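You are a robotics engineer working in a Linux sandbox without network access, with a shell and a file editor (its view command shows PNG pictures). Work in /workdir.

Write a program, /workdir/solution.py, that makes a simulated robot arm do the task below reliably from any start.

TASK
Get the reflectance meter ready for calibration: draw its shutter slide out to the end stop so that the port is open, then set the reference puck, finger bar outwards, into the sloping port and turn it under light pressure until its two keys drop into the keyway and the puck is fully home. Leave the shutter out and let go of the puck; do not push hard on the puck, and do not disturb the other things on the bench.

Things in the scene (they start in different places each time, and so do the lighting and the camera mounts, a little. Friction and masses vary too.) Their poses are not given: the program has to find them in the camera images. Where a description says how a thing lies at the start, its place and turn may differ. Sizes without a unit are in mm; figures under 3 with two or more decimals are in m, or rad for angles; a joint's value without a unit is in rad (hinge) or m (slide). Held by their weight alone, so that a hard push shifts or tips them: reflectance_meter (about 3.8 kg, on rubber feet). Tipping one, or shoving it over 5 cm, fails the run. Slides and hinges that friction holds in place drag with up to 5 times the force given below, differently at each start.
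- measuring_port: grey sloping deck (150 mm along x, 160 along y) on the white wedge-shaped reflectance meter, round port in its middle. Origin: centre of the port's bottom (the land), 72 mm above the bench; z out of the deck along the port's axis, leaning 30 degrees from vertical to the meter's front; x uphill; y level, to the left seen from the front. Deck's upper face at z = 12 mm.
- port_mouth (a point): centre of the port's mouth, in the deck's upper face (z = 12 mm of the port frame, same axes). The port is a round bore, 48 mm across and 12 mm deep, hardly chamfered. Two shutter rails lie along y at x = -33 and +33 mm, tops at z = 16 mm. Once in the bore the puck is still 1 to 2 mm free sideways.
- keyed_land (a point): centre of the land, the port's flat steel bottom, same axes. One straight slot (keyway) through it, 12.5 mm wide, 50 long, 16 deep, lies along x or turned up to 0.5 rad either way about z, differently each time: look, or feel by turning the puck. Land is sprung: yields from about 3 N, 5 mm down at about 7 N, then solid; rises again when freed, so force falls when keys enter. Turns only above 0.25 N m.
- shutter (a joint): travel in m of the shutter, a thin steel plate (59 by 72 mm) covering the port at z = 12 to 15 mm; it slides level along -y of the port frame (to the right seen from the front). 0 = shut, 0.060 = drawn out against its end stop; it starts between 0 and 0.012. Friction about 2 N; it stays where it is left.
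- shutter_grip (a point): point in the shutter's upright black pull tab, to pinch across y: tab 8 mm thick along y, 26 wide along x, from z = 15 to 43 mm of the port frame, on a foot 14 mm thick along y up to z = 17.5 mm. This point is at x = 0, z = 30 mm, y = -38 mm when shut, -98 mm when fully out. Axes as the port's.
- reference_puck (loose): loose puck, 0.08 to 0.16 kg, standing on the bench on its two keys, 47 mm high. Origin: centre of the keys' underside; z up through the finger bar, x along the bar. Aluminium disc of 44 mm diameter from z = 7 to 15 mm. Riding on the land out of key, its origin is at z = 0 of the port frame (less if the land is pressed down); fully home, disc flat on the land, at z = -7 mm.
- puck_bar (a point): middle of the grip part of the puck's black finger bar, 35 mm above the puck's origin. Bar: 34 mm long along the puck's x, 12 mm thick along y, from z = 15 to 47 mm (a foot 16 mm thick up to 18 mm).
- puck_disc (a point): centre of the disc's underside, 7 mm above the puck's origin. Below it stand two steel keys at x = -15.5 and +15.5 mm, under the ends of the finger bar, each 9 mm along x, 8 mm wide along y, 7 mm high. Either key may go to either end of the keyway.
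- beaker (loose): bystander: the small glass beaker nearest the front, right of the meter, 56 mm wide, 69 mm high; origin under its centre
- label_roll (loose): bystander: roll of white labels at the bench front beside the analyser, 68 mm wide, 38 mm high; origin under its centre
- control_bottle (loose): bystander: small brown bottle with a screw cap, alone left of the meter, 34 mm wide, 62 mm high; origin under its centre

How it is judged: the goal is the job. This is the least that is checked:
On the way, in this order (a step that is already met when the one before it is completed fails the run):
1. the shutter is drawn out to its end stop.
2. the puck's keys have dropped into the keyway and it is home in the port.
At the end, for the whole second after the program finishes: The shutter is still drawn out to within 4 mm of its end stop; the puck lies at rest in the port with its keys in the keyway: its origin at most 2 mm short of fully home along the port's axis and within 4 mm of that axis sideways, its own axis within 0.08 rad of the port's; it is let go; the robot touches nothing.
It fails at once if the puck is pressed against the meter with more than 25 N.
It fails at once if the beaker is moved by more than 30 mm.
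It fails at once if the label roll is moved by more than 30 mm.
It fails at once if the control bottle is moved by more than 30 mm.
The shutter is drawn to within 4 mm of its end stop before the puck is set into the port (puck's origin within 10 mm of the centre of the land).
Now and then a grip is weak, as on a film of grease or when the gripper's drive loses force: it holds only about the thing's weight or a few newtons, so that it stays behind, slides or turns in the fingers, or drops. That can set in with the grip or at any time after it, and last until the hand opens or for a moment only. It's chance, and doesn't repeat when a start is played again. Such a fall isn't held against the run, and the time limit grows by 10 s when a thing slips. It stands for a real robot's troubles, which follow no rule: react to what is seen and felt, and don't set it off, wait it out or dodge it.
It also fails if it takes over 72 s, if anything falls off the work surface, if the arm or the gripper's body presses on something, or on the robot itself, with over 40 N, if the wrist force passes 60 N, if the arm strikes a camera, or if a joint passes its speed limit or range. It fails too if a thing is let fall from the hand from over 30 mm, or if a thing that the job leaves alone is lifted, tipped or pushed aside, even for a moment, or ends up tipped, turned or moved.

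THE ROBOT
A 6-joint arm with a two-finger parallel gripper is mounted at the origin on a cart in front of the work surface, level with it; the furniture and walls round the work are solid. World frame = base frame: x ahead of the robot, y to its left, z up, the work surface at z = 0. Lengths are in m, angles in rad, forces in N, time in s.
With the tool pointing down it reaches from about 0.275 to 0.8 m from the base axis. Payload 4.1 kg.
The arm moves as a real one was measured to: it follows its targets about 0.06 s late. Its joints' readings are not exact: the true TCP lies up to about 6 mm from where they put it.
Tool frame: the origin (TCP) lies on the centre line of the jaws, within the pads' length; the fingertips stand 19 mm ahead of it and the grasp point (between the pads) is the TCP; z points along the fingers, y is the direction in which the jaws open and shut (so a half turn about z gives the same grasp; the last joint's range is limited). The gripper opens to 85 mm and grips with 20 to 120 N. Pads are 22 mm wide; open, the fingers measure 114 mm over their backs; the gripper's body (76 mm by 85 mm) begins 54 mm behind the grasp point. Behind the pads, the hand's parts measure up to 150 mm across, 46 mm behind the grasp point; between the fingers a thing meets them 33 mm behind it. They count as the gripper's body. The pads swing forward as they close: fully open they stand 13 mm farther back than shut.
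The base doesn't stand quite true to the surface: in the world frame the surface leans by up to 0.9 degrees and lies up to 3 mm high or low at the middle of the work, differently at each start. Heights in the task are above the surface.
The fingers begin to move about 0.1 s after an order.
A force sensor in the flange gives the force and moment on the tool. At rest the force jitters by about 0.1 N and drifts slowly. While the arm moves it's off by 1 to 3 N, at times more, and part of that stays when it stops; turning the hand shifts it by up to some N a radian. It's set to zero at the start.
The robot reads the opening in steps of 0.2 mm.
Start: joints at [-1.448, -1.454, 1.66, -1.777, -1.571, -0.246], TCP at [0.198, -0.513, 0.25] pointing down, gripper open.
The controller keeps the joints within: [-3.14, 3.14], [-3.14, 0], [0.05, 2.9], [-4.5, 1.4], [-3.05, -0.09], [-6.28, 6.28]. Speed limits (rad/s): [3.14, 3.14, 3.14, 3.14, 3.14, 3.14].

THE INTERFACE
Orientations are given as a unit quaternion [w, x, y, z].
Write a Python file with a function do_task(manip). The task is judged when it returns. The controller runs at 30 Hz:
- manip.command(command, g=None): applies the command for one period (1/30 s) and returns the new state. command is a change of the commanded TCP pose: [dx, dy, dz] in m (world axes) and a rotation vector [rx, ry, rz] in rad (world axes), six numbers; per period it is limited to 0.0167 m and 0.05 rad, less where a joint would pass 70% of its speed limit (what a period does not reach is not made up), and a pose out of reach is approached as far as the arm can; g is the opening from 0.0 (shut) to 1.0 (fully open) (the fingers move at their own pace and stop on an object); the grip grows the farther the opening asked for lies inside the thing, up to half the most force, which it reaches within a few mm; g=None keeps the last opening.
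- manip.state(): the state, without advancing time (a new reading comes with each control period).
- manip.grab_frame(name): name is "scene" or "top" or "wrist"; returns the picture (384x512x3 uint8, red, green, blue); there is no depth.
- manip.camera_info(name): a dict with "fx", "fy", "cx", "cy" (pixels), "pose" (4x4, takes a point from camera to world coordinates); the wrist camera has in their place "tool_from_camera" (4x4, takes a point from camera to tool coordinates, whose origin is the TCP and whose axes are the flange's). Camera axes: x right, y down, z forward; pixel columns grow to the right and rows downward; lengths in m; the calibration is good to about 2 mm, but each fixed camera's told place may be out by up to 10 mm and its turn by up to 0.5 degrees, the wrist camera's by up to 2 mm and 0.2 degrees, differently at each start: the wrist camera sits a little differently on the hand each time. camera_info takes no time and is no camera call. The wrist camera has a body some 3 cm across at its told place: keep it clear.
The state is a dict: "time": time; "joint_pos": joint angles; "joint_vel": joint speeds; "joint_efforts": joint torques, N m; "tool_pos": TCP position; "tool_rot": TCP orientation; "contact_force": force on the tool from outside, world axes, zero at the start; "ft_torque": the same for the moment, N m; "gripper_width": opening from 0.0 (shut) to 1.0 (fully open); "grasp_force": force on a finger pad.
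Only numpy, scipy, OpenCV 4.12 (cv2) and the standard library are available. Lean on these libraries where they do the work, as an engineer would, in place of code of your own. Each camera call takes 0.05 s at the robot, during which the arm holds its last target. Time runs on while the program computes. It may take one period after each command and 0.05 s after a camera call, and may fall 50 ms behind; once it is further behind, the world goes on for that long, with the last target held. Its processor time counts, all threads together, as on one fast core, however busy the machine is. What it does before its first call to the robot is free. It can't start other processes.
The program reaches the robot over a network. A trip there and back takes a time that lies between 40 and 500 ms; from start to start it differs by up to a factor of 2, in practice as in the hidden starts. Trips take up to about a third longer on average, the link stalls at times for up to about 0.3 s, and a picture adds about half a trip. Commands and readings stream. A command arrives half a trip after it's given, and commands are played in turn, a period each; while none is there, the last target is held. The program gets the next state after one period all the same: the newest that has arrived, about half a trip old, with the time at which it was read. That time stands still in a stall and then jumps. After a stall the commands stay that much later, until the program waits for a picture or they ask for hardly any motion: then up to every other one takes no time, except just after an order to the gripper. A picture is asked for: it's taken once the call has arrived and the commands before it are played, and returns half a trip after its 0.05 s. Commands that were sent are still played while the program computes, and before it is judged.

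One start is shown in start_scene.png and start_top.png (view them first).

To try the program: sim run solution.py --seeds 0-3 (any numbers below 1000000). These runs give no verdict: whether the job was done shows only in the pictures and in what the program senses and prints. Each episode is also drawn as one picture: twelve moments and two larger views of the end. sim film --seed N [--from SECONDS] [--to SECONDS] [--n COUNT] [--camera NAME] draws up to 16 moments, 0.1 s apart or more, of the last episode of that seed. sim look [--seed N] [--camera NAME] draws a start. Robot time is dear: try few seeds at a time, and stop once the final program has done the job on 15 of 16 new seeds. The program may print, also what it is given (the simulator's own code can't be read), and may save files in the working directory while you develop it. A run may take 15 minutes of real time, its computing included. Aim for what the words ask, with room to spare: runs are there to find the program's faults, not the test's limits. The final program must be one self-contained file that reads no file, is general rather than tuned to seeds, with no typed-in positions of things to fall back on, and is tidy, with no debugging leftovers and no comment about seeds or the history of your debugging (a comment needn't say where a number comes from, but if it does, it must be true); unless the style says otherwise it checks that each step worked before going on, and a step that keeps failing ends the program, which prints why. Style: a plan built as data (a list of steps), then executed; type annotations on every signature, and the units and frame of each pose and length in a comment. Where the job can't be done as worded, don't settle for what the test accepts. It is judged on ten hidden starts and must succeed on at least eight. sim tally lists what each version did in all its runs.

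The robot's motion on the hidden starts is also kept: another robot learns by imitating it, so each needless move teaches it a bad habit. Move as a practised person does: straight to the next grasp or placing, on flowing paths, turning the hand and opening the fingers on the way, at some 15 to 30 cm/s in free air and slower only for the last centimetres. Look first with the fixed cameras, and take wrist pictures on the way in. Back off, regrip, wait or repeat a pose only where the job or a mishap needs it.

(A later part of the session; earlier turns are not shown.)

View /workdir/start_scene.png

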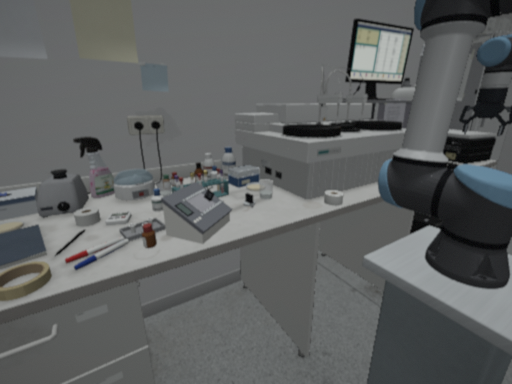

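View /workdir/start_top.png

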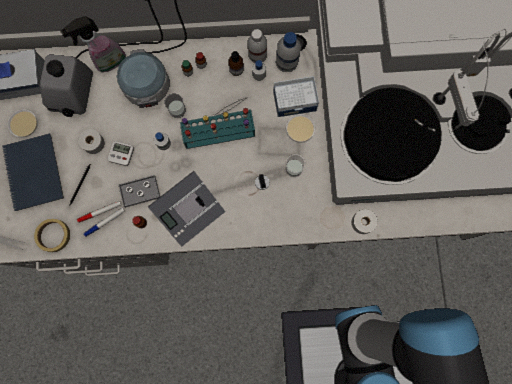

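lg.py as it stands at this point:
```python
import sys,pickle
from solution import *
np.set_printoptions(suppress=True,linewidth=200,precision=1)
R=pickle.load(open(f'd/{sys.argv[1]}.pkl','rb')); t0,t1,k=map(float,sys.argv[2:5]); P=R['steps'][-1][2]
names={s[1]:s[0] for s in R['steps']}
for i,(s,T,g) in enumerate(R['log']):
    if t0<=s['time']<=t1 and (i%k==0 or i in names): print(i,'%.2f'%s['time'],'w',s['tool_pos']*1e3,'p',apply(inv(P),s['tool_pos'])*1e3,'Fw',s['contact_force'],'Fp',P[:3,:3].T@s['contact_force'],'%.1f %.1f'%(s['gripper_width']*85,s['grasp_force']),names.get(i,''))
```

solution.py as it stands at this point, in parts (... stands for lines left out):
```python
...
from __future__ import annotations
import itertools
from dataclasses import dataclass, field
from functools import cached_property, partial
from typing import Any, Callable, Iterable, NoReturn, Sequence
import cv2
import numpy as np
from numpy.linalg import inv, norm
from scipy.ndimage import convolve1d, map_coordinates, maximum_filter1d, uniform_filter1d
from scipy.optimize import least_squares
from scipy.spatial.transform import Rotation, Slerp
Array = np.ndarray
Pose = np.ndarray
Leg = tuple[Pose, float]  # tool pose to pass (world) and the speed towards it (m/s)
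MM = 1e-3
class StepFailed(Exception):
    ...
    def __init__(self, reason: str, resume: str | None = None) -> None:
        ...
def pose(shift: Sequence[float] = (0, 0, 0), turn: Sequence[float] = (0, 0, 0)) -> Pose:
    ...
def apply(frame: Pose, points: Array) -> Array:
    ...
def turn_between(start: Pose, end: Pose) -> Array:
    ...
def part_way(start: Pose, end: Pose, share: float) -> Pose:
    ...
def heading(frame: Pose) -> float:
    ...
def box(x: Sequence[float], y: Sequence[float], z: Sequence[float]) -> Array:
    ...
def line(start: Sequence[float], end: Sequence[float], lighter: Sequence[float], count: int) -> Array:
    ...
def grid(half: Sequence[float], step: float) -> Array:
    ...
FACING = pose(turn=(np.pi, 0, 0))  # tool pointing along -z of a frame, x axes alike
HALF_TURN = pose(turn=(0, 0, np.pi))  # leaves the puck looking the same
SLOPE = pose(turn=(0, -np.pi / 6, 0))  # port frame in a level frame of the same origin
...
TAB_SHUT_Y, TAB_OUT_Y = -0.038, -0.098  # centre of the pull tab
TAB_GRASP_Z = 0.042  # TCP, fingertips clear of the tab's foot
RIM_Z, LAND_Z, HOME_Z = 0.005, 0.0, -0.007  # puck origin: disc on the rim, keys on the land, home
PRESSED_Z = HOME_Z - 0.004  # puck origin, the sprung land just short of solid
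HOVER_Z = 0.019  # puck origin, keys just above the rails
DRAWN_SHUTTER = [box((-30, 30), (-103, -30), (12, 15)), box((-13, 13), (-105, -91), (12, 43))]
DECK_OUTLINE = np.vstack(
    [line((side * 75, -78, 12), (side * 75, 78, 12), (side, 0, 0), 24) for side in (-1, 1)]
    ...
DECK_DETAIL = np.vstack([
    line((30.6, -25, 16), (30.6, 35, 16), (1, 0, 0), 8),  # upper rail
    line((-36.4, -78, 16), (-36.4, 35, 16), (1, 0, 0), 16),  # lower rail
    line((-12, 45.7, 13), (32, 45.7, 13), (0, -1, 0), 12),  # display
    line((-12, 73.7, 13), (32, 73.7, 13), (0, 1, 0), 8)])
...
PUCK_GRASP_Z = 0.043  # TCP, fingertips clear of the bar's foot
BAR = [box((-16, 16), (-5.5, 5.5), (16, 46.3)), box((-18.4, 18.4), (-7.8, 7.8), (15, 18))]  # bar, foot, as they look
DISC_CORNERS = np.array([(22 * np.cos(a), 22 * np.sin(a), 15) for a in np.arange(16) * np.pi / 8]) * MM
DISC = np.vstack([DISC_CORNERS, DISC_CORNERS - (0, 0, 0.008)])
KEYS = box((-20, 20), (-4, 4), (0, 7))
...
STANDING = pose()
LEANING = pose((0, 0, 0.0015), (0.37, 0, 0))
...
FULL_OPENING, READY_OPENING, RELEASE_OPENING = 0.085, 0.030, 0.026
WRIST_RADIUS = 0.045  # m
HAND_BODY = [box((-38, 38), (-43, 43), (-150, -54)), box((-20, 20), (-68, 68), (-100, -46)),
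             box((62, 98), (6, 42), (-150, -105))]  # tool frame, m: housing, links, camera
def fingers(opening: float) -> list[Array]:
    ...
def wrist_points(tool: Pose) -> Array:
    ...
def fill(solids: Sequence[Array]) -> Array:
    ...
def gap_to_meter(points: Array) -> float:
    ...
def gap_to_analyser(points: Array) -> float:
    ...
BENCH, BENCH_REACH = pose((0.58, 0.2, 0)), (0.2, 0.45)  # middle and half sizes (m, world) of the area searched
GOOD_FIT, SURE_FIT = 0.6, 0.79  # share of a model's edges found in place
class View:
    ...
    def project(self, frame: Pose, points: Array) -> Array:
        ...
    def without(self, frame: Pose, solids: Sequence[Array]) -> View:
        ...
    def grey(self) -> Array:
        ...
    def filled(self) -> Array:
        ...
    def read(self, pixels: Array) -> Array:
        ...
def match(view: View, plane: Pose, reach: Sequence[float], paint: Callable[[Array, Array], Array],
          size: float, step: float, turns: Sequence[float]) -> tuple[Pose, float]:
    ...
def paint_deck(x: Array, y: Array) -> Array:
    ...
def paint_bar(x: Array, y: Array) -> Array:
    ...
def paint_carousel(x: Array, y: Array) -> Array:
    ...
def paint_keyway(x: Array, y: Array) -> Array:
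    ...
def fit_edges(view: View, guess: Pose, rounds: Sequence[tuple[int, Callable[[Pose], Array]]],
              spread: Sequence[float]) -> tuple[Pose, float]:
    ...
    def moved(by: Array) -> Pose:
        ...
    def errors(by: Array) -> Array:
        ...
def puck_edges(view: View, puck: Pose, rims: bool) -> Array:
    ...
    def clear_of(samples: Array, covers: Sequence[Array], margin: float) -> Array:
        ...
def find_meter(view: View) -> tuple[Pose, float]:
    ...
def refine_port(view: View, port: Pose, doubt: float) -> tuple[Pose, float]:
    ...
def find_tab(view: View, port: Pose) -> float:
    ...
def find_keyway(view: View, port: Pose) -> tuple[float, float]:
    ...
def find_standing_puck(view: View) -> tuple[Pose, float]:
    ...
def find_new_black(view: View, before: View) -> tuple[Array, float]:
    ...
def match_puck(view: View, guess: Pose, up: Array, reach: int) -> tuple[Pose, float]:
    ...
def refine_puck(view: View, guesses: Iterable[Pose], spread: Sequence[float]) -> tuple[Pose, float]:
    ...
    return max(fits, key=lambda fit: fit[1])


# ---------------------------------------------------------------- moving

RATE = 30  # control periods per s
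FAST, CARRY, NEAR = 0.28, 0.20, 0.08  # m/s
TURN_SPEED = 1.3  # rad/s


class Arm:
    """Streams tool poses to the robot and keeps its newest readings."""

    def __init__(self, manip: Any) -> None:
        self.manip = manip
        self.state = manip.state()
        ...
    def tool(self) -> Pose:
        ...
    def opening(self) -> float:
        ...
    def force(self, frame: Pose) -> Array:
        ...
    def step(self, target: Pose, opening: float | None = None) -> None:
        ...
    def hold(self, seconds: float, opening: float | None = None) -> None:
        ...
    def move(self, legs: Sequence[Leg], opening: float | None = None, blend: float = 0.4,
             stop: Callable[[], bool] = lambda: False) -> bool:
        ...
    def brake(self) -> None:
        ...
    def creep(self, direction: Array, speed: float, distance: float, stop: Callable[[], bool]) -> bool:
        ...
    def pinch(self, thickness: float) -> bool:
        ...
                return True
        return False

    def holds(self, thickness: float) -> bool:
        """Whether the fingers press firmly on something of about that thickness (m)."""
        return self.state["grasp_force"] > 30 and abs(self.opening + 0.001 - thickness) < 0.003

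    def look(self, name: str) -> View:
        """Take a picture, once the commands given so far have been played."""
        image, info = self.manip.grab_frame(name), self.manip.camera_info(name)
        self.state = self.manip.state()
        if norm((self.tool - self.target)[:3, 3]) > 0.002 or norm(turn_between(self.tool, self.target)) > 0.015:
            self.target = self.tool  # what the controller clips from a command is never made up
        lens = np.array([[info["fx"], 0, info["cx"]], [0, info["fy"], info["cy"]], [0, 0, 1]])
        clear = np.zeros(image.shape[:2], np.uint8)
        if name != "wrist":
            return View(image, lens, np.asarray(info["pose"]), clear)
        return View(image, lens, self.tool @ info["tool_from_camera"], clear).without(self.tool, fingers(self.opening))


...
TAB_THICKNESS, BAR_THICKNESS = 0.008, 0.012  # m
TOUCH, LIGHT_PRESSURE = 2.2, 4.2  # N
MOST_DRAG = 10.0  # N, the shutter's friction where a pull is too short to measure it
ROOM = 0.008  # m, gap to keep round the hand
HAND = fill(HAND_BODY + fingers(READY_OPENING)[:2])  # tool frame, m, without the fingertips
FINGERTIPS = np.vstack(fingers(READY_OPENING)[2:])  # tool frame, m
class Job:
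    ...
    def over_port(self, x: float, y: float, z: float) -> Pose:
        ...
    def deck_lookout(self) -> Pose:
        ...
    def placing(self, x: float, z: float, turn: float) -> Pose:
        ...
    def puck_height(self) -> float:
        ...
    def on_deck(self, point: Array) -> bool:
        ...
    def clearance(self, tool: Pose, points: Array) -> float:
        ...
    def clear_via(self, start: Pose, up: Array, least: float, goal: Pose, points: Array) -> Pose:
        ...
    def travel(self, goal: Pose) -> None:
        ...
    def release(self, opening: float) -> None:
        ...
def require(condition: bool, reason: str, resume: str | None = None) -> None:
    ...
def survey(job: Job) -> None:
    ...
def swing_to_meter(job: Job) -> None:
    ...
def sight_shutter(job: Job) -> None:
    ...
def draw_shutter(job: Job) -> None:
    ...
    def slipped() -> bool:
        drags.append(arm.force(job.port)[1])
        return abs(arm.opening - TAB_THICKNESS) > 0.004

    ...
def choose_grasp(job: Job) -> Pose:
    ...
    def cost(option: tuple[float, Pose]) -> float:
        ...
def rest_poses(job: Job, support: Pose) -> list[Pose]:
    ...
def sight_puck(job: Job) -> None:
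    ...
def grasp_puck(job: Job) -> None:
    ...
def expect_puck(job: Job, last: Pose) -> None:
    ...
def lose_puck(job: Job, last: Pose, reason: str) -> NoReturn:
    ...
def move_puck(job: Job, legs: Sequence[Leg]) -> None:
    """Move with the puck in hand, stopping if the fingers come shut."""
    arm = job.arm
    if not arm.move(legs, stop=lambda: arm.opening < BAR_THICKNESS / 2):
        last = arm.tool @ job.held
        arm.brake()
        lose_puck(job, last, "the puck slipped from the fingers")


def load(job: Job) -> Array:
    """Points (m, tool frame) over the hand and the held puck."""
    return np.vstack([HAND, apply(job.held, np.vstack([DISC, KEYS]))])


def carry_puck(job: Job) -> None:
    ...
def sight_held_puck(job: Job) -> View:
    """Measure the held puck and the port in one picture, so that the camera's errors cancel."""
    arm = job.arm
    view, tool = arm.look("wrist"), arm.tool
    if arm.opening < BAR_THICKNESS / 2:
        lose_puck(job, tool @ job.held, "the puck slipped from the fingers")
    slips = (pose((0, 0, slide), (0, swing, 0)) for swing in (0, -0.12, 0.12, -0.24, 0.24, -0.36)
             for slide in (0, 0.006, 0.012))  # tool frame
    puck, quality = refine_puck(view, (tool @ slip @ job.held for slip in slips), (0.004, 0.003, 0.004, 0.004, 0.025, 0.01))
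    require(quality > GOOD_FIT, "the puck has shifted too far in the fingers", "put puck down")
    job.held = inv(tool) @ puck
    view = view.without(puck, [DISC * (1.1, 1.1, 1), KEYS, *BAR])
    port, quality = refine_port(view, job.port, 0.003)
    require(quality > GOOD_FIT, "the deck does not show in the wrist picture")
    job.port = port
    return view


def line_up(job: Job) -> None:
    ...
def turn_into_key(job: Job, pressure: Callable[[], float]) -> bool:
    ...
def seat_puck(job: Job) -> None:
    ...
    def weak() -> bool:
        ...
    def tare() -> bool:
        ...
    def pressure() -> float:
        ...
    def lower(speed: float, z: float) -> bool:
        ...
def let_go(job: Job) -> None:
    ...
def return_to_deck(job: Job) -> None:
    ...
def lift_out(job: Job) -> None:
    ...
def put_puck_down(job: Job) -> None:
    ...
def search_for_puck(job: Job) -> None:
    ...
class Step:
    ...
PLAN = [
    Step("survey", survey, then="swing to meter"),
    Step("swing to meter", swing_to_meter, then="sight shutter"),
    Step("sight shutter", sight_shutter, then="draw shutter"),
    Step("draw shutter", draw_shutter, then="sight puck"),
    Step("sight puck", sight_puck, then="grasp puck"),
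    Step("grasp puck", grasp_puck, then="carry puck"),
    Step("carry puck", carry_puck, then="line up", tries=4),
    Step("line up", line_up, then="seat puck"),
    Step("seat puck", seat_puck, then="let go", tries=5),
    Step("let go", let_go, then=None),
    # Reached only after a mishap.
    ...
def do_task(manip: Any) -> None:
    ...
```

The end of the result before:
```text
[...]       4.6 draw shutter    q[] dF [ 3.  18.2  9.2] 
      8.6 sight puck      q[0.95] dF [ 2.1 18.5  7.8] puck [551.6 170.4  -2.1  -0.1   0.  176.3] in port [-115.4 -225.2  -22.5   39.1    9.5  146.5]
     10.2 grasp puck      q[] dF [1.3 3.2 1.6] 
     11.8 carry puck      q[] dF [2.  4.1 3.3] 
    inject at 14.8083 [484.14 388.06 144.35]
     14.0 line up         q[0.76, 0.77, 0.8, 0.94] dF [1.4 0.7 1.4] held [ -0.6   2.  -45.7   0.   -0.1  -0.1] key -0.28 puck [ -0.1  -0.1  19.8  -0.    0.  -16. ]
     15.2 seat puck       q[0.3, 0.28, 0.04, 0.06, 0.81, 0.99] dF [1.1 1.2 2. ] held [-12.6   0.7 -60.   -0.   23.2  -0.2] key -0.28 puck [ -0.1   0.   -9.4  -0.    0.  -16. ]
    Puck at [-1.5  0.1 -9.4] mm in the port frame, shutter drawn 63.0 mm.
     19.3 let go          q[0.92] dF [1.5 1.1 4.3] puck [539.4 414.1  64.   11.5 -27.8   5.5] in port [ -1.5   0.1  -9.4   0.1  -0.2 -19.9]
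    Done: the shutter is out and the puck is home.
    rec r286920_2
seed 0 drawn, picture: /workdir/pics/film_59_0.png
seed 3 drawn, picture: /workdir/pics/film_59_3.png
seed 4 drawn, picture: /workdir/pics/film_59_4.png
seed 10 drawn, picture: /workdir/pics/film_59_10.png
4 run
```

```bash
cd /workdir; python lg.py r295759_1 28.0 30.5 1 | sed 's/ w \[[^]]*\]//; s/Fw \[[^]]*\]//'; python lg.py r264837_1 30.9 32.8 1 | sed 's/ w \[[^]]*\]//; s/Fw \[[^]]*\]//'; sim film --seed 4 --from 27.6 --to 30.6 --n 16 --camera wrist
```

```text
762 28.02 p [-0.4 -5.9 46.8]  Fp [ 3.7 -2.4 -2. ] 30.0 0.0 
763 28.06 p [-0.3 -5.9 46.8]  Fp [ 3.7 -2.4 -1.9] 30.0 0.0 
764 28.09 p [-0.3 -5.9 46.8]  Fp [ 3.6 -2.3 -1.9] 27.6 0.0 
765 28.12 p [-0.3 -5.9 46.8]  Fp [ 3.7 -2.5 -2.1] 22.9 0.0 
766 28.16 p [-0.3 -5.9 46.8]  Fp [ 3.6 -2.6 -2. ] 18.0 0.0 
767 28.19 p [-0.3 -5.9 46.8]  Fp [ 3.5 -1.7 -1.5] 13.0 0.3 
768 28.23 p [-0.3 -5.9 46.9]  Fp [ 3.7 -2.3 -0.5] 10.9 59.7 
769 28.26 p [-0.2 -5.9 46.9]  Fp [ 3.6 -2.5 -0.7] 10.9 59.7 carry puck
770 28.29 p [-0.2 -5.9 46.9]  Fp [ 3.9 -2.5 -0.8] 10.9 59.7 
771 28.32 p [-0.3 -5.9 46.9]  Fp [ 3.7 -2.7 -1. ] 10.9 59.7 
772 28.36 p [-0.2 -5.9 46.9]  Fp [ 3.9 -2.5 -1.3] 10.9 59.7 
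773 28.39 p [-0.3 -5.9 47.1]  Fp [ 3.7 -2.5 -2.3] 10.9 59.7 
774 28.43 p [-0.3 -6.1 47.4]  Fp [ 3.5 -2.4 -3.7] 10.9 59.5 
775 28.46 p [-0.2 -6.2 48.3]  Fp [ 3.  -2.4 -4.5] 10.9 59.5 
776 28.49 p [ 0.1 -6.5 49.9]  Fp [ 2.5 -2.4 -4.8] 10.9 59.5 
777 28.52 p [ 0.6 -7.  52.3]  Fp [ 2.5 -2.2 -4.8] 10.9 59.5 
778 28.56 p [ 1.4 -7.7 55.7]  Fp [ 3.  -1.9 -4.5] 10.9 59.5 
779 28.59 p [ 2.5 -8.5 60.1]  Fp [ 3.  -1.4 -5.2] 10.9 59.5 
780 28.62 p [ 3.8 -9.5 65.3]  Fp [ 3.2 -2.  -4.3] 10.9 59.5 
781 28.66 p [  5.3 -10.6  71. ]  Fp [ 3.4 -2.7 -3.1] 10.9 59.5 
782 28.69 p [  6.8 -11.8  77. ]  Fp [ 3.2 -3.3 -2.4] 10.9 59.5 
783 28.73 p [  8.2 -12.8  82.9]  Fp [ 4.1 -3.5 -2.3] 10.9 59.5 
784 28.75 p [  8.9 -13.5  87.1]  Fp [ 4.9 -3.7 -2.9] 10.9 59.5 
785 28.79 p [  9.5 -14.   93. ]  Fp [ 4.6 -3.7 -3.3] 10.9 59.5 
786 28.82 p [  9.1 -14.1  96.7]  Fp [ 4.7 -3.3 -2.7] 10.9 59.4 
787 28.86 p [  7.8 -13.7  99.2]  Fp [ 5.4 -3.  -2.8] 10.9 59.4 
788 28.89 p [  5.5 -12.8 100.6]  Fp [ 4.5 -2.7 -2.4] 10.9 59.4 
789 28.93 p [  2.5 -11.4 101.2]  Fp [ 4.5 -2.6 -2.2] 10.9 59.4 
790 28.96 p [ -1.1  -9.7 101.1]  Fp [ 3.1 -1.9 -1.9] 10.9 59.4 
791 28.99 p [ -5.1  -7.8 100.5]  Fp [ 2.4 -1.8 -3.1] 10.9 59.4 
792 29.02 p [-8.9 -5.9 99.8]  Fp [ 2.1 -1.4 -2. ] 10.9 59.4 
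793 29.06 p [-12.4  -4.2  99.2]  Fp [ 1.2 -2.5 -2.7] 10.9 59.4 
794 29.09 p [-15.4  -2.7  98.6]  Fp [ 1.3 -1.7 -2.4] 10.9 59.4 
795 29.12 p [-17.7  -1.5  98.2]  Fp [ 0.9 -1.2 -3.2] 10.9 59.4 
796 29.16 p [-19.4  -0.6  97.9]  Fp [ 1.4 -1.3 -2.6] 10.9 59.4 
797 29.19 p [-20.5  -0.1  97.7]  Fp [ 1.1 -1.7 -2.2] 10.9 59.4 
798 29.22 p [-20.9   0.2  97.6]  Fp [ 1.1 -2.1 -2.6] 10.9 59.4 
799 29.53 p [-20.9   0.   97.6]  Fp [ 2.2 -2.6 -2.7] 10.9 59.4 line up
800 29.57 p [-20.9   0.   97.6]  Fp [ 1.9 -2.4 -2.9] 10.9 59.4 
801 29.59 p [-20.9   0.   97.6]  Fp [ 2.  -2.7 -2.8] 10.9 59.4 
802 29.62 p [-20.9   0.   97.6]  Fp [ 2.2 -2.5 -2.6] 10.9 59.4 
803 29.67 p [-20.7  -0.   97.6]  Fp [ 2.  -2.8 -2.7] 10.9 59.4 
804 29.70 p [-20.5  -0.   97.3]  Fp [ 2.9 -2.5 -1.5] 13.3 0.0 
805 29.73 p [-20.   -0.1  96.9]  Fp [ 2.6 -2.8 -1.2] 18.0 0.0 
806 29.77 p [-19.5  -0.1  96. ]  Fp [ 2.9 -3.1 -0.5] 19.8 0.0 
807 29.80 p [-18.5  -0.1  94.8]  Fp [ 3.3 -3.1 -1.1] 20.0 0.0 
808 29.83 p [-17.2  -0.2  93. ]  Fp [ 3.1 -3.  -0.7] 20.0 0.0 
809 29.87 p [-15.7  -0.4  90.7]  Fp [ 3.7 -2.8  0.4] 17.5 0.0 
810 29.90 p [-14.1  -0.6  88. ]  Fp [ 3.4 -2.5 -0.2] 12.8 0.0 
811 29.93 p [-12.4  -0.8  84.9]  Fp [ 3.3 -2.9 -0.9] 7.9 0.0 
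812 29.97 p [-10.7  -1.   81.6]  Fp [ 3.2 -2.9 -1. ] 3.1 0.0 
813 30.00 p [-9.2 -1.2 78.3]  Fp [ 3.5 -3.1 -0.4] 0.3 0.0 
814 30.03 p [-7.9 -1.4 75.2]  Fp [ 2.8 -3.1 -0.9] 0.0 0.0 
815 30.07 p [-6.9 -1.6 72.3]  Fp [ 3.  -2.4 -1.7] 0.0 0.0 
816 30.09 p [-6.5 -1.7 70.5]  Fp [ 2.7 -2.8 -1.9] 0.0 0.0 
817 30.13 p [-6.1 -1.8 68.7]  Fp [ 2.5 -2.1 -1.6] 0.0 0.0 
818 30.16 p [-5.8 -1.9 68.3]  Fp [ 3.2 -2.3 -1.4] 0.0 0.0 
819 30.20 p [-5.5 -1.8 68. ]  Fp [ 3.1 -2.2 -1.6] 0.0 0.0 
820 30.23 p [-5.3 -1.8 67.9]  Fp [ 3.3 -2.3 -1.5] 0.0 0.0 
821 30.27 p [-5.3 -1.8 68. ]  Fp [ 3.4 -2.4 -1.4] 0.0 0.0 
822 30.30 p [-5.2 -1.7 68.1]  Fp [ 3.2 -2.2 -1.4] 2.4 0.0 
823 30.32 p [-5.2 -1.7 68.1]  Fp [ 3.  -2.2 -1.6] 5.8 0.0 
824 30.37 p [-5.2 -1.7 68.1]  Fp [ 3.  -2.1 -1.6] 12.0 0.0 sight puck
825 30.40 p [-5.2 -1.7 68.1]  Fp [ 3.  -2.2 -1.5] 17.0 0.0 
826 30.43 p [-5.2 -1.7 68.1]  Fp [ 3.2 -2.3 -1.6] 21.9 0.0 
827 30.47 p [-5.2 -1.7 68.2]  Fp [ 3.3 -2.2 -1.7] 26.9 0.0 
828 30.50 p [-5.2 -1.7 68.3]  Fp [ 3.1 -2.  -1.8] 29.7 0.0 
820 30.90 p [-16.3   0.2  93.1]  Fp [-2.6  0.6 -0.1] 10.7 59.9 
821 30.93 p [-14.9   0.2  91.1]  Fp [-2.3  0.7 -0.2] 10.7 59.9 
822 30.98 p [-13.    0.2  88.4]  Fp [-2.   1.2  0.8] 10.7 59.9 
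823 31.01 p [-11.4   0.2  86.1]  Fp [-2.1  1.2 -0.6] 10.7 59.9 
824 31.04 p [-9.8  0.2 83.7]  Fp [-1.8  0.1  0.1] 10.7 59.9 
825 31.07 p [-8.2  0.2 81.3]  Fp [-1.1 -0.2 -0.1] 10.7 60.0 
826 31.11 p [-6.6  0.2 78.9]  Fp [-1.5  0.3 -0.4] 10.7 59.9 
827 31.13 p [-5.5  0.2 77.1]  Fp [-1.2  0.8  0.4] 10.7 59.9 
828 31.17 p [-4.2  0.2 74.7]  Fp [-2.   0.7  0.3] 10.7 59.9 
829 31.21 p [-2.8  0.2 71.8]  Fp [-1.3  1.6 -0.4] 10.7 59.9 
830 31.23 p [-2.2  0.2 70.1]  Fp [-1.8  1.4 -0.4] 10.7 59.9 
831 31.27 p [-1.5  0.2 67.6]  Fp [-1.7  1.4 -0.8] 10.7 59.9 
832 31.31 p [-1.2  0.2 66. ]  Fp [-1.5  1.  -0.8] 10.7 59.9 
833 31.34 p [-1.   0.2 64.8]  Fp [-1.3  0.9 -1. ] 10.7 59.9 
834 31.36 p [-0.9  0.2 64.2]  Fp [-1.8  0.8 -1.5] 10.7 59.9 
835 31.67 p [-0.8  0.2 62.8]  Fp [-1.7  1.  -0.4] 10.7 59.9 seat puck
836 31.70 p [-0.8  0.2 62.8]  Fp [-1.8  1.1 -0.4] 10.7 59.9 
837 31.73 p [-0.8  0.2 62.8]  Fp [-1.9  0.9 -0.2] 10.7 59.9 
838 31.77 p [-0.8  0.2 62.8]  Fp [-1.7  0.9 -0.2] 10.7 59.9 
839 31.80 p [-0.8  0.2 62.8]  Fp [-1.7  1.  -0.4] 10.7 59.9 
840 31.83 p [-0.8  0.2 62.8]  Fp [-1.7  0.9 -0.4] 10.7 59.9 
841 31.86 p [-0.8  0.2 62.7]  Fp [-1.7  0.9 -0.3] 11.4 34.4 
842 31.90 p [-0.7  0.2 62.5]  Fp [-1.1  1.1  0.6] 16.7 0.0 
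picture: /workdir/pics/part_3_4.png
```

```bash
cd /workdir; python - <<'E'
s=open('solution.py').read()
s=s.replace('''    def look(self''','''    def lost(self, thickness: float) -> bool:
        """Whether the fingers have left a thing of that thickness (m), by closing or by giving way."""
        return abs(self.opening + PAD_GIVE - thickness) > 0.004

    def look(self''')
s=s.replace('''self.state["grasp_force"] > 30 and abs(self.opening + 0.001 - thickness) < 0.003''','''self.state["grasp_force"] > 30 and not self.lost(thickness)''')
s=s.replace("TURN_SPEED = 1.3  # rad/s\n","TURN_SPEED = 1.3  # rad/s\nPAD_GIVE = 0.001  # m, by which the opening reads less than the thing held\n")
s=s.replace("        return abs(arm.opening - TAB_THICKNESS) > 0.004","        return arm.lost(TAB_THICKNESS)")
s=s.replace("arm.opening < BAR_THICKNESS / 2","arm.lost(BAR_THICKNESS)").replace("stopping if the fingers come shut","stopping if it gets away")
s=s.replace('''over the hand and the held puck."""
    return np.vstack([HAND, apply(job.held, np.vstack([DISC, KEYS]))])''','''over the hand and the held puck, allowing for it to slide down in the fingers."""
    return np.vstack([HAND, apply(job.held @ pose((0, 0, -0.008)), np.vstack([DISC, KEYS]))])''')
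open('solution.py','w').write(s)
E
awk 'length>120{print FILENAME": "FNR}' solution.py; cat solution.py
```

```text
solution.py: 143
solution.py: 329
solution.py: 442
solution.py: 742
solution.py: 832
"""Draw the reflectance meter's shutter out and seat the reference puck in the keyed port.

Frames: "world" is the robot's base frame; "port", "puck" and "tool" are those of the task.
A Pose is a 4x4 matrix that takes points (m) from a frame to its parent, which is the world
unless a comment names another. Lengths are in m, angles in rad, forces in N and times in s,
except where a comment says mm.
"""
from __future__ import annotations

import itertools
from dataclasses import dataclass, field
from functools import cached_property, partial
from typing import Any, Callable, Iterable, NoReturn, Sequence

import cv2
import numpy as np
from numpy.linalg import inv, norm
from scipy.ndimage import convolve1d, map_coordinates, maximum_filter1d, uniform_filter1d
from scipy.optimize import least_squares
from scipy.spatial.transform import Rotation, Slerp

Array = np.ndarray
Pose = np.ndarray
Leg = tuple[Pose, float]  # tool pose to pass (world) and the speed towards it (m/s)
MM = 1e-3


class StepFailed(Exception):
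    """A step's check failed; `resume` names the step to go on from, if not the same one."""

    def __init__(self, reason: str, resume: str | None = None) -> None:
        super().__init__(reason)
        self.resume = resume


# ---------------------------------------------------------------- geometry

def pose(shift: Sequence[float] = (0, 0, 0), turn: Sequence[float] = (0, 0, 0)) -> Pose:
    """Pose from a shift (m) and a rotation vector (rad), both in the parent frame."""
    result = np.eye(4)
    result[:3, :3] = cv2.Rodrigues(np.array(turn, float))[0]
    result[:3, 3] = shift
    return result


def apply(frame: Pose, points: Array) -> Array:
    """Take points (m) from a frame to its parent."""
    return np.asarray(points) @ frame[:3, :3].T + frame[:3, 3]


def turn_between(start: Pose, end: Pose) -> Array:
    """Rotation vector (rad, parent axes) from one pose to another."""
    return Rotation.from_matrix(end[:3, :3] @ start[:3, :3].T).as_rotvec()


def part_way(start: Pose, end: Pose, share: float) -> Pose:
    """The pose a share (0 to 1) of the straight way from one pose to another."""
    return pose(share * (end - start)[:3, 3]) @ start @ pose(turn=share * start[:3, :3].T @ turn_between(start, end))


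def heading(frame: Pose) -> float:
    """Angle (rad) of a frame's x axis about its parent's z axis."""
    return float(np.arctan2(frame[1, 0], frame[0, 0]))


def box(x: Sequence[float], y: Sequence[float], z: Sequence[float]) -> Array:
    """Corners (m) of a box given by its limits in mm."""
    return np.array(list(itertools.product(x, y, z))) * MM


def line(start: Sequence[float], end: Sequence[float], lighter: Sequence[float], count: int) -> Array:
    """Samples of a straight edge given in mm: rows of point (m), direction, direction to the lighter side."""
    points = np.linspace(start, end, 2 * count + 1)[1::2] * MM
    return np.hstack([points, np.tile(np.r_[np.subtract(end, start) * MM, lighter], (count, 1))])


def grid(half: Sequence[float], step: float) -> Array:
    """Points (m) in the plane z = 0 within +-half (m) of the origin, indexed [x, y]."""
    axes = [np.arange(-round(h / step), round(h / step) + 1) * step for h in half]
    return np.stack(np.meshgrid(*axes, [0.0], indexing="ij"), axis=-1)[:, :, 0]


# ---------------------------------------------------------------- the things and the hand

FACING = pose(turn=(np.pi, 0, 0))  # tool pointing along -z of a frame, x axes alike
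HALF_TURN = pose(turn=(0, 0, np.pi))  # leaves the puck looking the same
SLOPE = pose(turn=(0, -np.pi / 6, 0))  # port frame in a level frame of the same origin

# Port frame, m.
TAB_SHUT_Y, TAB_OUT_Y = -0.038, -0.098  # centre of the pull tab
TAB_GRASP_Z = 0.042  # TCP, fingertips clear of the tab's foot
RIM_Z, LAND_Z, HOME_Z = 0.005, 0.0, -0.007  # puck origin: disc on the rim, keys on the land, home
PRESSED_Z = HOME_Z - 0.004  # puck origin, the sprung land just short of solid
HOVER_Z = 0.019  # puck origin, keys just above the rails
DRAWN_SHUTTER = [box((-30, 30), (-103, -30), (12, 15)), box((-13, 13), (-105, -91), (12, 43))]
DECK_OUTLINE = np.vstack(
    [line((side * 75, -78, 12), (side * 75, 78, 12), (side, 0, 0), 24) for side in (-1, 1)]
    + [line((side * 40, y, 12), (side * 73, y, 12), (0, y / 80, 0), 8) for side in (-1, 1) for y in (-80, 80)])
DECK_DETAIL = np.vstack([
    line((30.6, -25, 16), (30.6, 35, 16), (1, 0, 0), 8),  # upper rail
    line((-36.4, -78, 16), (-36.4, 35, 16), (1, 0, 0), 16),  # lower rail
    line((-12, 45.7, 13), (32, 45.7, 13), (0, -1, 0), 12),  # display
    line((-12, 73.7, 13), (32, 73.7, 13), (0, 1, 0), 8)])

# Puck frame, m.
PUCK_GRASP_Z = 0.043  # TCP, fingertips clear of the bar's foot
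BAR = [box((-16, 16), (-5.5, 5.5), (16, 46.3)), box((-18.4, 18.4), (-7.8, 7.8), (15, 18))]  # bar, foot, as they look
DISC_CORNERS = np.array([(22 * np.cos(a), 22 * np.sin(a), 15) for a in np.arange(16) * np.pi / 8]) * MM
DISC = np.vstack([DISC_CORNERS, DISC_CORNERS - (0, 0, 0.008)])
KEYS = box((-20, 20), (-4, 4), (0, 7))
# How the puck can rest, as poses in a frame on its support: on its keys, or on keys and rim.
STANDING = pose()
LEANING = pose((0, 0, 0.0015), (0.37, 0, 0))

# The hand; openings in m.
FULL_OPENING, READY_OPENING, RELEASE_OPENING = 0.085, 0.030, 0.026
WRIST_RADIUS = 0.045  # m
HAND_BODY = [box((-38, 38), (-43, 43), (-150, -54)), box((-20, 20), (-68, 68), (-100, -46)),
             box((62, 98), (6, 42), (-150, -105))]  # tool frame, m: housing, links, camera


def fingers(opening: float) -> list[Array]:
    """Boxes (m, tool frame) round the two knuckles, fingers and pads, in that order, at a small opening (m)."""
    half = opening / 2 / MM
    parts = [(17, 33, (-46, -18)), (7, 15, (-20, 17)), (11.5, 8, (-20, 18))]  # mm: half width, thickness, z
    return [box((-x, x), (side * half, side * (half + y)), z) for x, y, z in parts for side in (-1, 1)]


def wrist_points(tool: Pose) -> Array:
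    """Points (m, world) on the centre line of the arm's wrist and forearm end, for a tool pose (world)."""
    length, link, offset = 0.254, 0.100, 0.133  # m: TCP to joint 5, on to joint 4, on to the arm's plane
    fifth = tool[:3, 3] - length * tool[:3, 2]
    bearing = np.arctan2(fifth[1], fifth[0]) - np.arcsin(min(offset / norm(fifth[:2]), 1))
    right = np.array([np.sin(bearing), -np.cos(bearing), 0])
    inwards = np.cross(tool[:3, 2], right)
    fourth = fifth + link * inwards / norm(inwards)
    corners = [fifth + 0.10 * tool[:3, 2], fifth, fourth, fourth + (offset + 0.015) * right]
    return np.vstack([np.linspace(start, end, 6) for start, end in zip(corners, corners[1:])])


def fill(solids: Sequence[Array]) -> Array:
    """Points (m) spread over convex solids that are given by their corners."""
    return np.unique(np.vstack([np.linspace(solid[:, None], solid[None], 7).reshape(-1, 3) for solid in solids]).round(4),
                     axis=0)


def gap_to_meter(points: Array) -> float:
    """Least gap (m) from points (m, port frame) to the meter with its shutter drawn."""
    level_x = apply(SLOPE, points)[:, 0]
    gaps = [np.max([abs(points[:, 1]) - 0.080, points[:, 2] - 0.012, abs(level_x + 0.005) - 0.067], axis=0)]
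    gaps += [np.maximum(part.min(axis=0) - points, points - part.max(axis=0)).max(axis=1) for part in DRAWN_SHUTTER]
    return float(np.min(gaps))


def gap_to_analyser(points: Array) -> float:
    """Least gap (m) to the analyser from points (m, world axes, origin on the bench under its carousel)."""
    x, y, z = points.T
    casing = np.max([-0.150 - x, y - 0.148, z - 0.235], axis=0)
    carousel = np.maximum(np.hypot(x, y) - 0.122, z - 0.268)
    return float(min(casing.min(), carousel.min()))


# ---------------------------------------------------------------- seeing

BENCH, BENCH_REACH = pose((0.58, 0.2, 0)), (0.2, 0.45)  # middle and half sizes (m, world) of the area searched
GOOD_FIT, SURE_FIT = 0.6, 0.79  # share of a model's edges found in place


@dataclass
class View:
    """A picture and the camera that took it."""

    image: Array  # rows x columns x RGB
    lens: Array  # 3x3 camera matrix, pixels
    camera: Pose  # world
    hidden: Array  # 1 at the pixels where something known is in the way

    def project(self, frame: Pose, points: Array) -> Array:
        """Pixels of points (m) that are given in a frame."""
        rays = apply(inv(self.camera) @ frame, points) @ self.lens.T
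        return rays[..., :2] / rays[..., 2:]

    def without(self, frame: Pose, solids: Sequence[Array]) -> View:
        """The same view, hiding what lies behind convex solids (corners in m, in a frame)."""
        hidden = self.hidden.copy()
        for solid in solids:
            cv2.fillConvexPoly(hidden, cv2.convexHull(self.project(frame, solid).round().astype(np.int32)), 1)
        return View(self.image, self.lens, self.camera, hidden)

    @cached_property
    def grey(self) -> Array:
        """Smoothed brightness; NaN at the hidden pixels."""
        grey = cv2.GaussianBlur(cv2.cvtColor(self.image, cv2.COLOR_RGB2GRAY).astype(np.float32), (0, 0), 0.6)
        grey[self.hidden > 0] = np.nan
        return grey

    @cached_property
    def filled(self) -> Array:
        """Smoothed brightness; a middling shade at the hidden pixels."""
        return np.nan_to_num(self.grey, nan=np.nanmedian(self.grey))

    def read(self, pixels: Array) -> Array:
        """Brightness at pixels; NaN where they are hidden or outside the picture."""
        return map_coordinates(self.grey, [pixels[..., 1], pixels[..., 0]], order=1, cval=np.nan)


def match(view: View, plane: Pose, reach: Sequence[float], paint: Callable[[Array, Array], Array],
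          size: float, step: float, turns: Sequence[float]) -> tuple[Pose, float]:
    """Find a flat pattern within +-reach (m) of a plane's origin; return its pose and the correlation.

    paint(x, y) gives the pattern's shade at mm in its own frame, out to +-size (m); step is in m.
    """
    area, patch = grid(np.add(reach, size), step), grid((size, size), step)
    seen = view.read(view.project(plane, area))
    seen = np.nan_to_num(seen, nan=np.nanmedian(seen) if np.isfinite(seen).any() else 0.0)
    best, best_score = plane, -1.0
    for turn in turns:
        local = apply(pose(turn=(0, 0, -turn)), patch) / MM
        template = cv2.GaussianBlur(paint(local[..., 0], local[..., 1]).astype(np.float32), (0, 0), 0.8)
        _, score, _, (j, i) = cv2.minMaxLoc(cv2.matchTemplate(seen, template, cv2.TM_CCOEFF_NORMED))
        if score > best_score:
            best, best_score = plane @ pose(area[i + len(patch) // 2, j + len(patch) // 2], (0, 0, turn)), score
    return best, best_score


def paint_deck(x: Array, y: Array) -> Array:
    """Shade of the deck, shutter, rails and display at (x, y), mm in the port frame."""
    shade = np.where((abs(x) < 75) & (abs(y) < 80), 0.4, 1.0)
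    shade[(abs(x) < 30) & (abs(y + 12) < 36)] = 0.6
    shade[(abs(abs(x) - 33) < 4) & (abs(y + 21.5) < 58.5)] = 0.9
    shade[(abs(x - 10) < 25) & (abs(y - 60) < 14)] = 0.25
    return shade


def paint_bar(x: Array, y: Array) -> Array:
    """Shade of the finger bar from above at (x, y), mm in the puck frame."""
    return 1.0 - ((abs(x) < 18) & (abs(y) < 8))


def paint_carousel(x: Array, y: Array) -> Array:
    """Shade of the analyser's big black carousel at (x, y), mm from its centre."""
    return 1.0 - (np.hypot(x, y) < 120)


def paint_keyway(x: Array, y: Array) -> Array:
    """Shade of the land at (x, y), mm from its centre with x along the keyway."""
    return 1.0 - (abs(y) < 6.25)


def fit_edges(view: View, guess: Pose, rounds: Sequence[tuple[int, Callable[[Pose], Array]]],
              spread: Sequence[float]) -> tuple[Pose, float]:
    """Move a model onto the picture's edges; return its pose and the share of its edges found in place.

    Each round has a search reach (pixels) and a function that gives, for a pose, edge samples
    as `line` does. spread is the doubt in the guess along (m) and about (rad) its own axes.
    """
    def moved(by: Array) -> Pose:
        return guess @ pose(by[:3] * spread[:3], by[3:] * spread[3:])

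    def errors(by: Array) -> Array:
        misses = np.sum((view.project(moved(by), points) - hits) * normals, axis=1)[found]
        return np.r_[misses / (1 + (4 * misses / reach) ** 2) ** 0.35, by]

    change = np.zeros(6)
    for reach, edges in rounds:
        frame = moved(change)
        points, along, lighter = np.hsplit(edges(frame), 3)
        pixels = view.project(frame, points)
        normals = (view.project(frame, points + along * MM) - pixels)[:, ::-1] * (1, -1)
        normals /= norm(normals, axis=1, keepdims=True)
        sense = np.sign(np.sum((view.project(frame, points + lighter * MM) - pixels) * normals, axis=1))[:, None]
        offsets = np.arange(-reach - 1, reach + 1.1, 0.25)
        profiles = view.read(pixels[:, None] + offsets[:, None] * normals[:, None])
        visible = np.isfinite(profiles).all(axis=1)
        rises = np.nan_to_num(profiles[:, 8:] - profiles[:, :-8])
        rises = np.where(sense, rises * sense, abs(rises))
        crests = (rises > 5) & (rises == maximum_filter1d(rises, 9, axis=1)) & (abs(offsets[4:-4]) < reach)
        peaks = (crests * np.sqrt(abs(rises)) * np.exp(-1.5 * (offsets[4:-4] / reach) ** 2)).argmax(axis=1)
        found = visible & crests.any(axis=1)
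        hits = pixels + offsets[peaks + 4, None] * normals
        change = least_squares(errors, change, ftol=1e-3, max_nfev=12).x
    return moved(change), np.sum(abs(errors(change)[:-6]) < 0.7) / max(visible.sum(), 25)


def puck_edges(view: View, puck: Pose, rims: bool) -> Array:
    """Edge samples (puck frame) of the black bar's outline and perhaps the disc's rims, as the view has them."""
    outlines = [view.project(puck, solid).astype(np.float32) for solid in BAR]
    hulls = [cv2.convexHull(outline) for outline in outlines]
    eye = apply(inv(puck), view.camera[:3, 3])

    def clear_of(samples: Array, covers: Sequence[Array], margin: float) -> Array:
        return samples[[all(cv2.pointPolygonTest(cover, pixel, True) < -margin for cover in covers)
                        for pixel in view.project(puck, samples[:, :3]).tolist()]]

    samples = []
    for solid, outline, other in zip(BAR, outlines, hulls[::-1]):
        corners = solid[cv2.convexHull(outline, returnPoints=False)[:, 0]]
        for start, end in zip(corners, np.roll(corners, 1, axis=0)):
            outwards = (start + end) / 2 - solid.mean(axis=0)
            count = int(norm(end - start) / 0.0025)
            if count > 1:
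                samples.append(clear_of(line(start / MM, end / MM, outwards, count), [other], 0.5))
    for start, end in zip(DISC_CORNERS, np.roll(DISC_CORNERS, 1, axis=0)) if rims else ():
        inwards = -(start + end) * (1, 1, 0)
        side_shows = inwards @ (eye - start) < 0
        samples.append(clear_of(line(start / MM, end / MM, inwards * side_shows, 2), hulls, 4))
< truncated lines 312-606 >
...], READY_OPENING, blend=0.7)


def sight_shutter(job: Job) -> None:
    """Measure the port and the pull tab with the wrist camera."""
    view = job.arm.look("wrist")
    port, quality = refine_port(view, job.port, 0.03)
    require(quality > GOOD_FIT, "the deck does not show in the wrist picture")
    shift = pose((port - job.port)[:3, 3] * (1, 1, 0))  # the top camera errs alike for all it saw
    job.puck, job.analyser = shift @ job.puck, shift @ job.analyser
    job.port, job.tab_y = port, find_tab(view, port)


def draw_shutter(job: Job) -> None:
    """Pinch the tab, draw it out until the end stop is felt, and let go."""
    arm, drags = job.arm, []
    arm.move([(job.over_port(0, job.tab_y, TAB_GRASP_Z + 0.025), CARRY),
              (job.over_port(0, job.tab_y, TAB_GRASP_Z), NEAR)])

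    def slipped() -> bool:
        drags.append(arm.force(job.port)[1])
        return arm.lost(TAB_THICKNESS)

    nearly_out = job.over_port(0, min(TAB_OUT_Y + 0.003, job.tab_y), TAB_GRASP_Z)
    unloaded, stopped = arm.force(job.port)[1], False
    if arm.pinch(TAB_THICKNESS) and arm.move([(nearly_out, 0.10)], stop=slipped):
        drag = np.percentile(drags, 75) if job.tab_y > TAB_OUT_Y + 0.03 else unloaded + MOST_DRAG
        limit = drag + 4.0
        stopped = arm.creep(-job.port[:3, 1], 0.006, 0.012, lambda: slipped() or drags[-1] > limit) and not slipped()
    reached = (inv(job.port) @ arm.tool)[1, 3]
    job.release(READY_OPENING)
    require(stopped and abs(reached - TAB_OUT_Y) < 0.005, "the shutter did not reach its end stop", "return to deck")
    job.tab_y = TAB_OUT_Y


def choose_grasp(job: Job) -> Pose:
    """Tool pose (world) on the bar: the least turn and lean of the hand that keep it clear of its surroundings."""
    def cost(option: tuple[float, Pose]) -> float:
        lean, grasp = option
        squeeze = max(ROOM - job.clearance(grasp, HAND), 0) / MM
        return norm(turn_between(job.arm.target, grasp)) + 2.5 * abs(lean) + 0.25 * squeeze ** 1.5

    leans = np.radians([-10, 0, 10, 20, 30])  # farther back, the fingers would hide the disc from the camera
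    ways = [puck for puck in (job.puck, job.puck @ HALF_TURN) if abs(heading(SLOPE @ inv(job.port) @ puck)) < 2.7]
    return min(((lean, puck @ pose((0, 0, PUCK_GRASP_Z), (0, lean, 0)) @ FACING)
                for puck in ways for lean in leans), key=cost)[1]


def rest_poses(job: Job, support: Pose) -> list[Pose]:
    """Poses (world) that the puck may have on a support whose origin (world) is under it."""
    if not job.fallen:
        return [support @ pose(turn=(0, 0, turn)) for turn in (-0.15, 0.0, 0.15)]
    turns = [pose(turn=(0, 0, turn)) for turn in np.arange(24) * np.pi / 12]
    return [support @ turn @ STANDING for turn in turns[:12]] + [support @ turn @ LEANING for turn in turns]


def sight_puck(job: Job) -> None:
    """Back off from the meter, go above the puck and measure it with the wrist camera."""
    arm, up = job.arm, job.puck[:3, 2]
    goal = pose(up * 0.10) @ choose_grasp(job)
    job.travel(goal)
    view = arm.look("wrist")
    if job.fallen:
        view = view.without(job.port, DRAWN_SHUTTER[1:])
    matches = sorted((match_puck(view, guess, up, 60) for guess in rest_poses(job, job.puck)), key=lambda m: -m[1])
    guesses = [guess for guess, _ in matches[:6]]
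    puck, quality = refine_puck(view, guesses, (0.01, 0.01, 0.002, 0.004, 0.004, 0.1))
    if job.fallen and quality < SURE_FIT:
        puck, quality = refine_puck(view, guesses, (0.01, 0.01, 0.008, 0.15, 0.15, 0.1))
    require(quality > GOOD_FIT + 0.08 * job.fallen and puck[:3, 2] @ up > 0.75,
            "no puck with its bar upwards shows in the wrist picture", "search for puck")
    job.puck, job.fallen = puck, False
    if job.spare_place is None:
        job.spare_place = puck


def grasp_puck(job: Job) -> None:
    """Go down over the finger bar and pinch it."""
    arm, grasp = job.arm, choose_grasp(job)
    require(job.clearance(grasp, HAND) > -0.004, "there is no room for the hand at the puck", "sight puck")
    above = pose(job.puck[:3, 2] * 0.035) @ grasp
    legs = [(above, CARRY), (grasp, NEAR)]
    if norm(turn_between(arm.target, grasp)) > 0.4:
        legs.insert(0, (pose(job.puck[:3, 2] * 0.10) @ grasp, CARRY))
    arm.move(legs)
    if not arm.pinch(BAR_THICKNESS):
        arm.hold(0.3, READY_OPENING)
        if not arm.pinch(BAR_THICKNESS):
            lose_puck(job, job.puck, "no firm grip on the puck")
    job.held = inv(grasp) @ job.puck
    if job.held[0, 0] < 0:
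        job.held = job.held @ HALF_TURN


def expect_puck(job: Job, last: Pose) -> None:
    """Note that the puck rests in some unknown way on the deck or the bench, straight below a pose (world)."""
    place = last[:3, 3]
    if job.on_deck(place):
        support = job.port @ pose(turn=(0, 0, heading(inv(job.port) @ last)))
        support[:3, 3] = place - (0, 0, (apply(inv(job.port), place)[2] - 0.008) / job.port[2, 2])
    else:
        support = pose((place[0], place[1], job.analyser[2, 3]), (0, 0, heading(last)))
    job.puck, job.fallen = support, True


def lose_puck(job: Job, last: Pose, reason: str) -> NoReturn:
    """Open the hand and go on by looking for the puck below a pose (world)."""
    job.release(READY_OPENING)
    expect_puck(job, last)
    raise StepFailed(reason, "sight puck")


def move_puck(job: Job, legs: Sequence[Leg]) -> None:
    """Move with the puck in hand, stopping if it gets away."""
    arm = job.arm
    if not arm.move(legs, stop=lambda: arm.lost(BAR_THICKNESS)):
        last = arm.tool @ job.held
        arm.brake()
        lose_puck(job, last, "the puck slipped from the fingers")


def load(job: Job) -> Array:
    """Points (m, tool frame) over the hand and the held puck, allowing for it to slide down in the fingers."""
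    return np.vstack([HAND, apply(job.held @ pose((0, 0, -0.008)), np.vstack([DISC, KEYS]))])


def carry_puck(job: Job) -> None:
    """Lift the puck just enough to clear the meter and bring it to where the camera sees the land past it."""
    goal = job.placing(-0.020, 0.055, 0.0)
    via = job.clear_via(job.arm.target, job.puck[:3, 2], 0.06, goal, load(job))
    move_puck(job, [(via, CARRY), (goal, CARRY)])


def sight_held_puck(job: Job) -> View:
    """Measure the held puck and the port in one picture, so that the camera's errors cancel."""
    arm = job.arm
    view, tool = arm.look("wrist"), arm.tool
    if arm.lost(BAR_THICKNESS):
        lose_puck(job, tool @ job.held, "the puck slipped from the fingers")
    slips = (pose((0, 0, slide), (0, swing, 0)) for swing in (0, -0.12, 0.12, -0.24, 0.24, -0.36)
             for slide in (0, 0.006, 0.012))  # tool frame
    puck, quality = refine_puck(view, (tool @ slip @ job.held for slip in slips), (0.004, 0.003, 0.004, 0.004, 0.025, 0.01))
    require(quality > GOOD_FIT, "the puck has shifted too far in the fingers", "put puck down")
    job.held = inv(tool) @ puck
    view = view.without(puck, [DISC * (1.1, 1.1, 1), KEYS, *BAR])
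    port, quality = refine_port(view, job.port, 0.003)
    require(quality > GOOD_FIT, "the deck does not show in the wrist picture")
    job.port = port
    return view


def line_up(job: Job) -> None:
    """See how the keyway lies, and bring the puck just above the mouth, turned to suit it."""
    view = sight_held_puck(job)
    job.tab_y = find_tab(view, job.port)
    require(job.tab_y < TAB_OUT_Y + 0.003, "the shutter is not out", "put puck down")
    turn, score = find_keyway(view, job.port)
    job.keyway = turn if score > 0.6 else 0.0
    move_puck(job, [(job.placing(0, HOVER_Z + 0.008, job.keyway), 0.12), (job.placing(0, HOVER_Z, job.keyway), NEAR)])


def turn_into_key(job: Job, pressure: Callable[[], float]) -> bool:
    """Press the puck lightly on the land and turn it to and fro. True once the force falls as the keys drop."""
    arm = job.arm
    arm.creep(-job.port[:3, 2], 0.004, 0.002, lambda: pressure() > LIGHT_PRESSURE)
    arm.hold(0.2)
    pressed, turn = pressure(), job.keyway
    for end in (job.keyway + 0.2, job.keyway - 0.2, 0.65, -0.65):
        while abs(end - turn) > 0.005:
            twist = np.sign(end - turn) * 0.3 / RATE * arm.fresh
            arm.step(job.port @ pose(turn=(0, 0, twist)) @ inv(job.port) @ arm.target)
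            turn += twist
            if pressure() < pressed - 2.5:
                job.keyway = turn
                return True
    job.keyway = turn
    return False


def seat_puck(job: Job) -> None:
    """Lower the puck into the bore by feel; if it rides on the land, turn it until the keys drop."""
    arm, free = job.arm, []
    sight_held_puck(job)
    inwards = -job.port[:3, 2]

    def weak() -> bool:
        return firm and not arm.holds(BAR_THICKNESS)

    def tare() -> bool:
        free.append(arm.force(job.port)[2])
        return weak() or free[-1] > free[0] + 6.0

    def pressure() -> float:
        return arm.force(job.port)[2] - np.median(free)

    def lower(speed: float, z: float) -> bool:
        distance = (inv(job.port) @ arm.target @ job.held)[2, 3] - z
        return arm.creep(inwards, speed, distance, lambda: pressure() > TOUCH or weak())

    firm = arm.holds(BAR_THICKNESS)
    legs = [(job.placing(0, z, job.keyway), 0.04) for z in (HOVER_Z - 0.004, RIM_Z + 0.0025)]
    if arm.move(legs, blend=0.3, stop=tare) and not lower(0.004, RIM_Z - 0.0015):
        lower(0.009, PRESSED_Z)
    if job.puck_height() < HOME_Z + 0.001:
        return
    if job.puck_height() > LAND_Z + 0.002 and pressure() > TOUCH:
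        arm.move([(pose(-inwards * 0.003) @ arm.target, 0.05)], blend=0.1)
        raise StepFailed("the puck caught on the rim")
    sight_held_puck(job)
    require(job.puck_height() < RIM_Z - 0.002, "the grip gave way above the mouth")
    firm = False
    lower(0.009, PRESSED_Z)
    if job.puck_height() > HOME_Z + 0.002:
        require(turn_into_key(job, pressure), "the keys did not drop", "lift out")
        lower(0.009, PRESSED_Z)


def let_go(job: Job) -> None:
    """Open the fingers, withdraw, and see that the puck is home and the shutter out."""
    arm = job.arm
    arm.hold(0.25, RELEASE_OPENING)
    arm.move([(pose(job.port[:3, 2] * 0.065) @ arm.target, 0.15)])
    view = arm.look("wrist")
    guesses = [job.port @ pose((x, 0, z), (0, 0, job.keyway + turn))
               for turn in (0, -0.1, 0.1) for z in (HOME_Z, LAND_Z) for x in (-0.002, 0)]
    job.puck, quality = refine_puck(view, guesses, (0.002, 0.002, 0.004, 0.02, 0.02, 0.1))
    job.tab_y = find_tab(view, job.port)
    if quality < GOOD_FIT:
        expect_puck(job, guesses[0])
        raise StepFailed("the puck does not show in the port", "sight puck")
    seat = inv(job.port) @ job.puck
    print(f"Puck at {(seat[:3, 3] / MM).round(1)} mm in the port frame, shutter drawn {(TAB_SHUT_Y - job.tab_y) / MM:.1f} mm.")
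    require(job.tab_y < TAB_OUT_Y + 0.003, "the shutter is not out", "return to deck")
    require(seat[2, 3] < HOME_Z + 0.002 and norm(seat[:2, 3]) < 0.004 and norm(seat[:2, 2]) < 0.08,
            "the puck is not home", "grasp puck")


def return_to_deck(job: Job) -> None:
    """Draw the empty hand back and look at the deck again."""
    job.travel(job.deck_lookout())


def lift_out(job: Job) -> None:
    """Take the held puck out of the bore, to where the camera sees the land past it."""
    move_puck(job, [(pose(job.port[:3, 2] * 0.035) @ job.arm.target, NEAR), (job.placing(-0.020, 0.055, 0.0), 0.12)])


def put_puck_down(job: Job) -> None:
    """Stand the puck where it came from, to grasp it afresh; if it is in the bore already, just let go."""
    arm, up = job.arm, np.array([0, 0, 1.0])
    if job.puck_height() < RIM_Z:
        lose_puck(job, arm.tool @ job.held, "the puck is let go in the port")
    job.puck = job.spare_place
    grasp = choose_grasp(job)
    clear = pose(job.port[:3, 2] * max(0.075 - job.puck_height(), 0)) @ arm.target
    via = job.clear_via(grasp, up, 0.08, clear, load(job))
    move_puck(job, [(clear, 0.12), (via, CARRY), (pose(up * 0.035) @ grasp, 0.15)])
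    arm.hold(0.2)
    unloaded = arm.force(pose())[2]
    arm.creep(-up, 0.009, 0.036, lambda: arm.force(pose())[2] > unloaded + TOUCH)
    job.release(READY_OPENING)
    expect_puck(job, job.puck)
    require(job.tab_y < TAB_OUT_Y + 0.003, "the shutter has to be drawn again", "return to deck")


def search_for_puck(job: Job) -> None:
    """Draw the arm out of the top camera's way and see where the puck has gone."""
    arm = job.arm
    aside = pose(turn=(0, 0, 0.4)) @ pose((0.33, 0, 0.22)) @ FACING
    job.travel(aside)
    view = arm.look("top").without(arm.tool, [box((-75, 100), (-75, 75), (-320, 19))])
    first_port, _ = find_meter(job.first_view)
    view = view.without(first_port, [box((-18, 18), (-110, -86), (12, 43)), box((-26, 26), (-26, 26), (0, 12))])
    place, share = find_new_black(view, job.first_view)
    expect_puck(job, pose(place - first_port[:3, 3]) @ job.port if share > 0.4 else job.port)


# ---------------------------------------------------------------- the plan

@dataclass(frozen=True)
class Step:
    """One entry of the plan."""

    name: str
    action: Callable[[Job], None]
    then: str | None  # the step that follows when this one works; None ends the job
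    tries: int = 3  # failures at which the program gives up


PLAN = [
    Step("survey", survey, then="swing to meter"),
    Step("swing to meter", swing_to_meter, then="sight shutter"),
    Step("sight shutter", sight_shutter, then="draw shutter"),
    Step("draw shutter", draw_shutter, then="sight puck"),
    Step("sight puck", sight_puck, then="grasp puck"),
    Step("grasp puck", grasp_puck, then="carry puck"),
    Step("carry puck", carry_puck, then="line up", tries=4),
    Step("line up", line_up, then="seat puck"),
    Step("seat puck", seat_puck, then="let go", tries=5),
    Step("let go", let_go, then=None),
    # Reached only after a mishap.
    Step("return to deck", return_to_deck, then="sight shutter"),
    Step("lift out", lift_out, then="line up"),
    Step("put puck down", put_puck_down, then="sight puck"),
    Step("search for puck", search_for_puck, then="sight puck"),
]


def do_task(manip: Any) -> None:
    """Run the plan; after a failed check, go on from the step that it names."""
    job, steps = Job(Arm(manip)), {step.name: step for step in PLAN}
    failures = dict.fromkeys(steps, 0)
    name = PLAN[0].name
    while name is not None:
        step = steps[name]
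        try:
            step.action(job)
            name = step.then
        except StepFailed as failure:
            failures[name] += 1
            print(f"{job.arm.state['time']:.1f} s, {name}: {failure}")
            if failures[name] >= step.tries:
                print(f"Giving up: '{name}' failed {step.tries} times.")
                return
            name = failure.resume or name
    print("Done: the shutter is out and the puck is home.")
```

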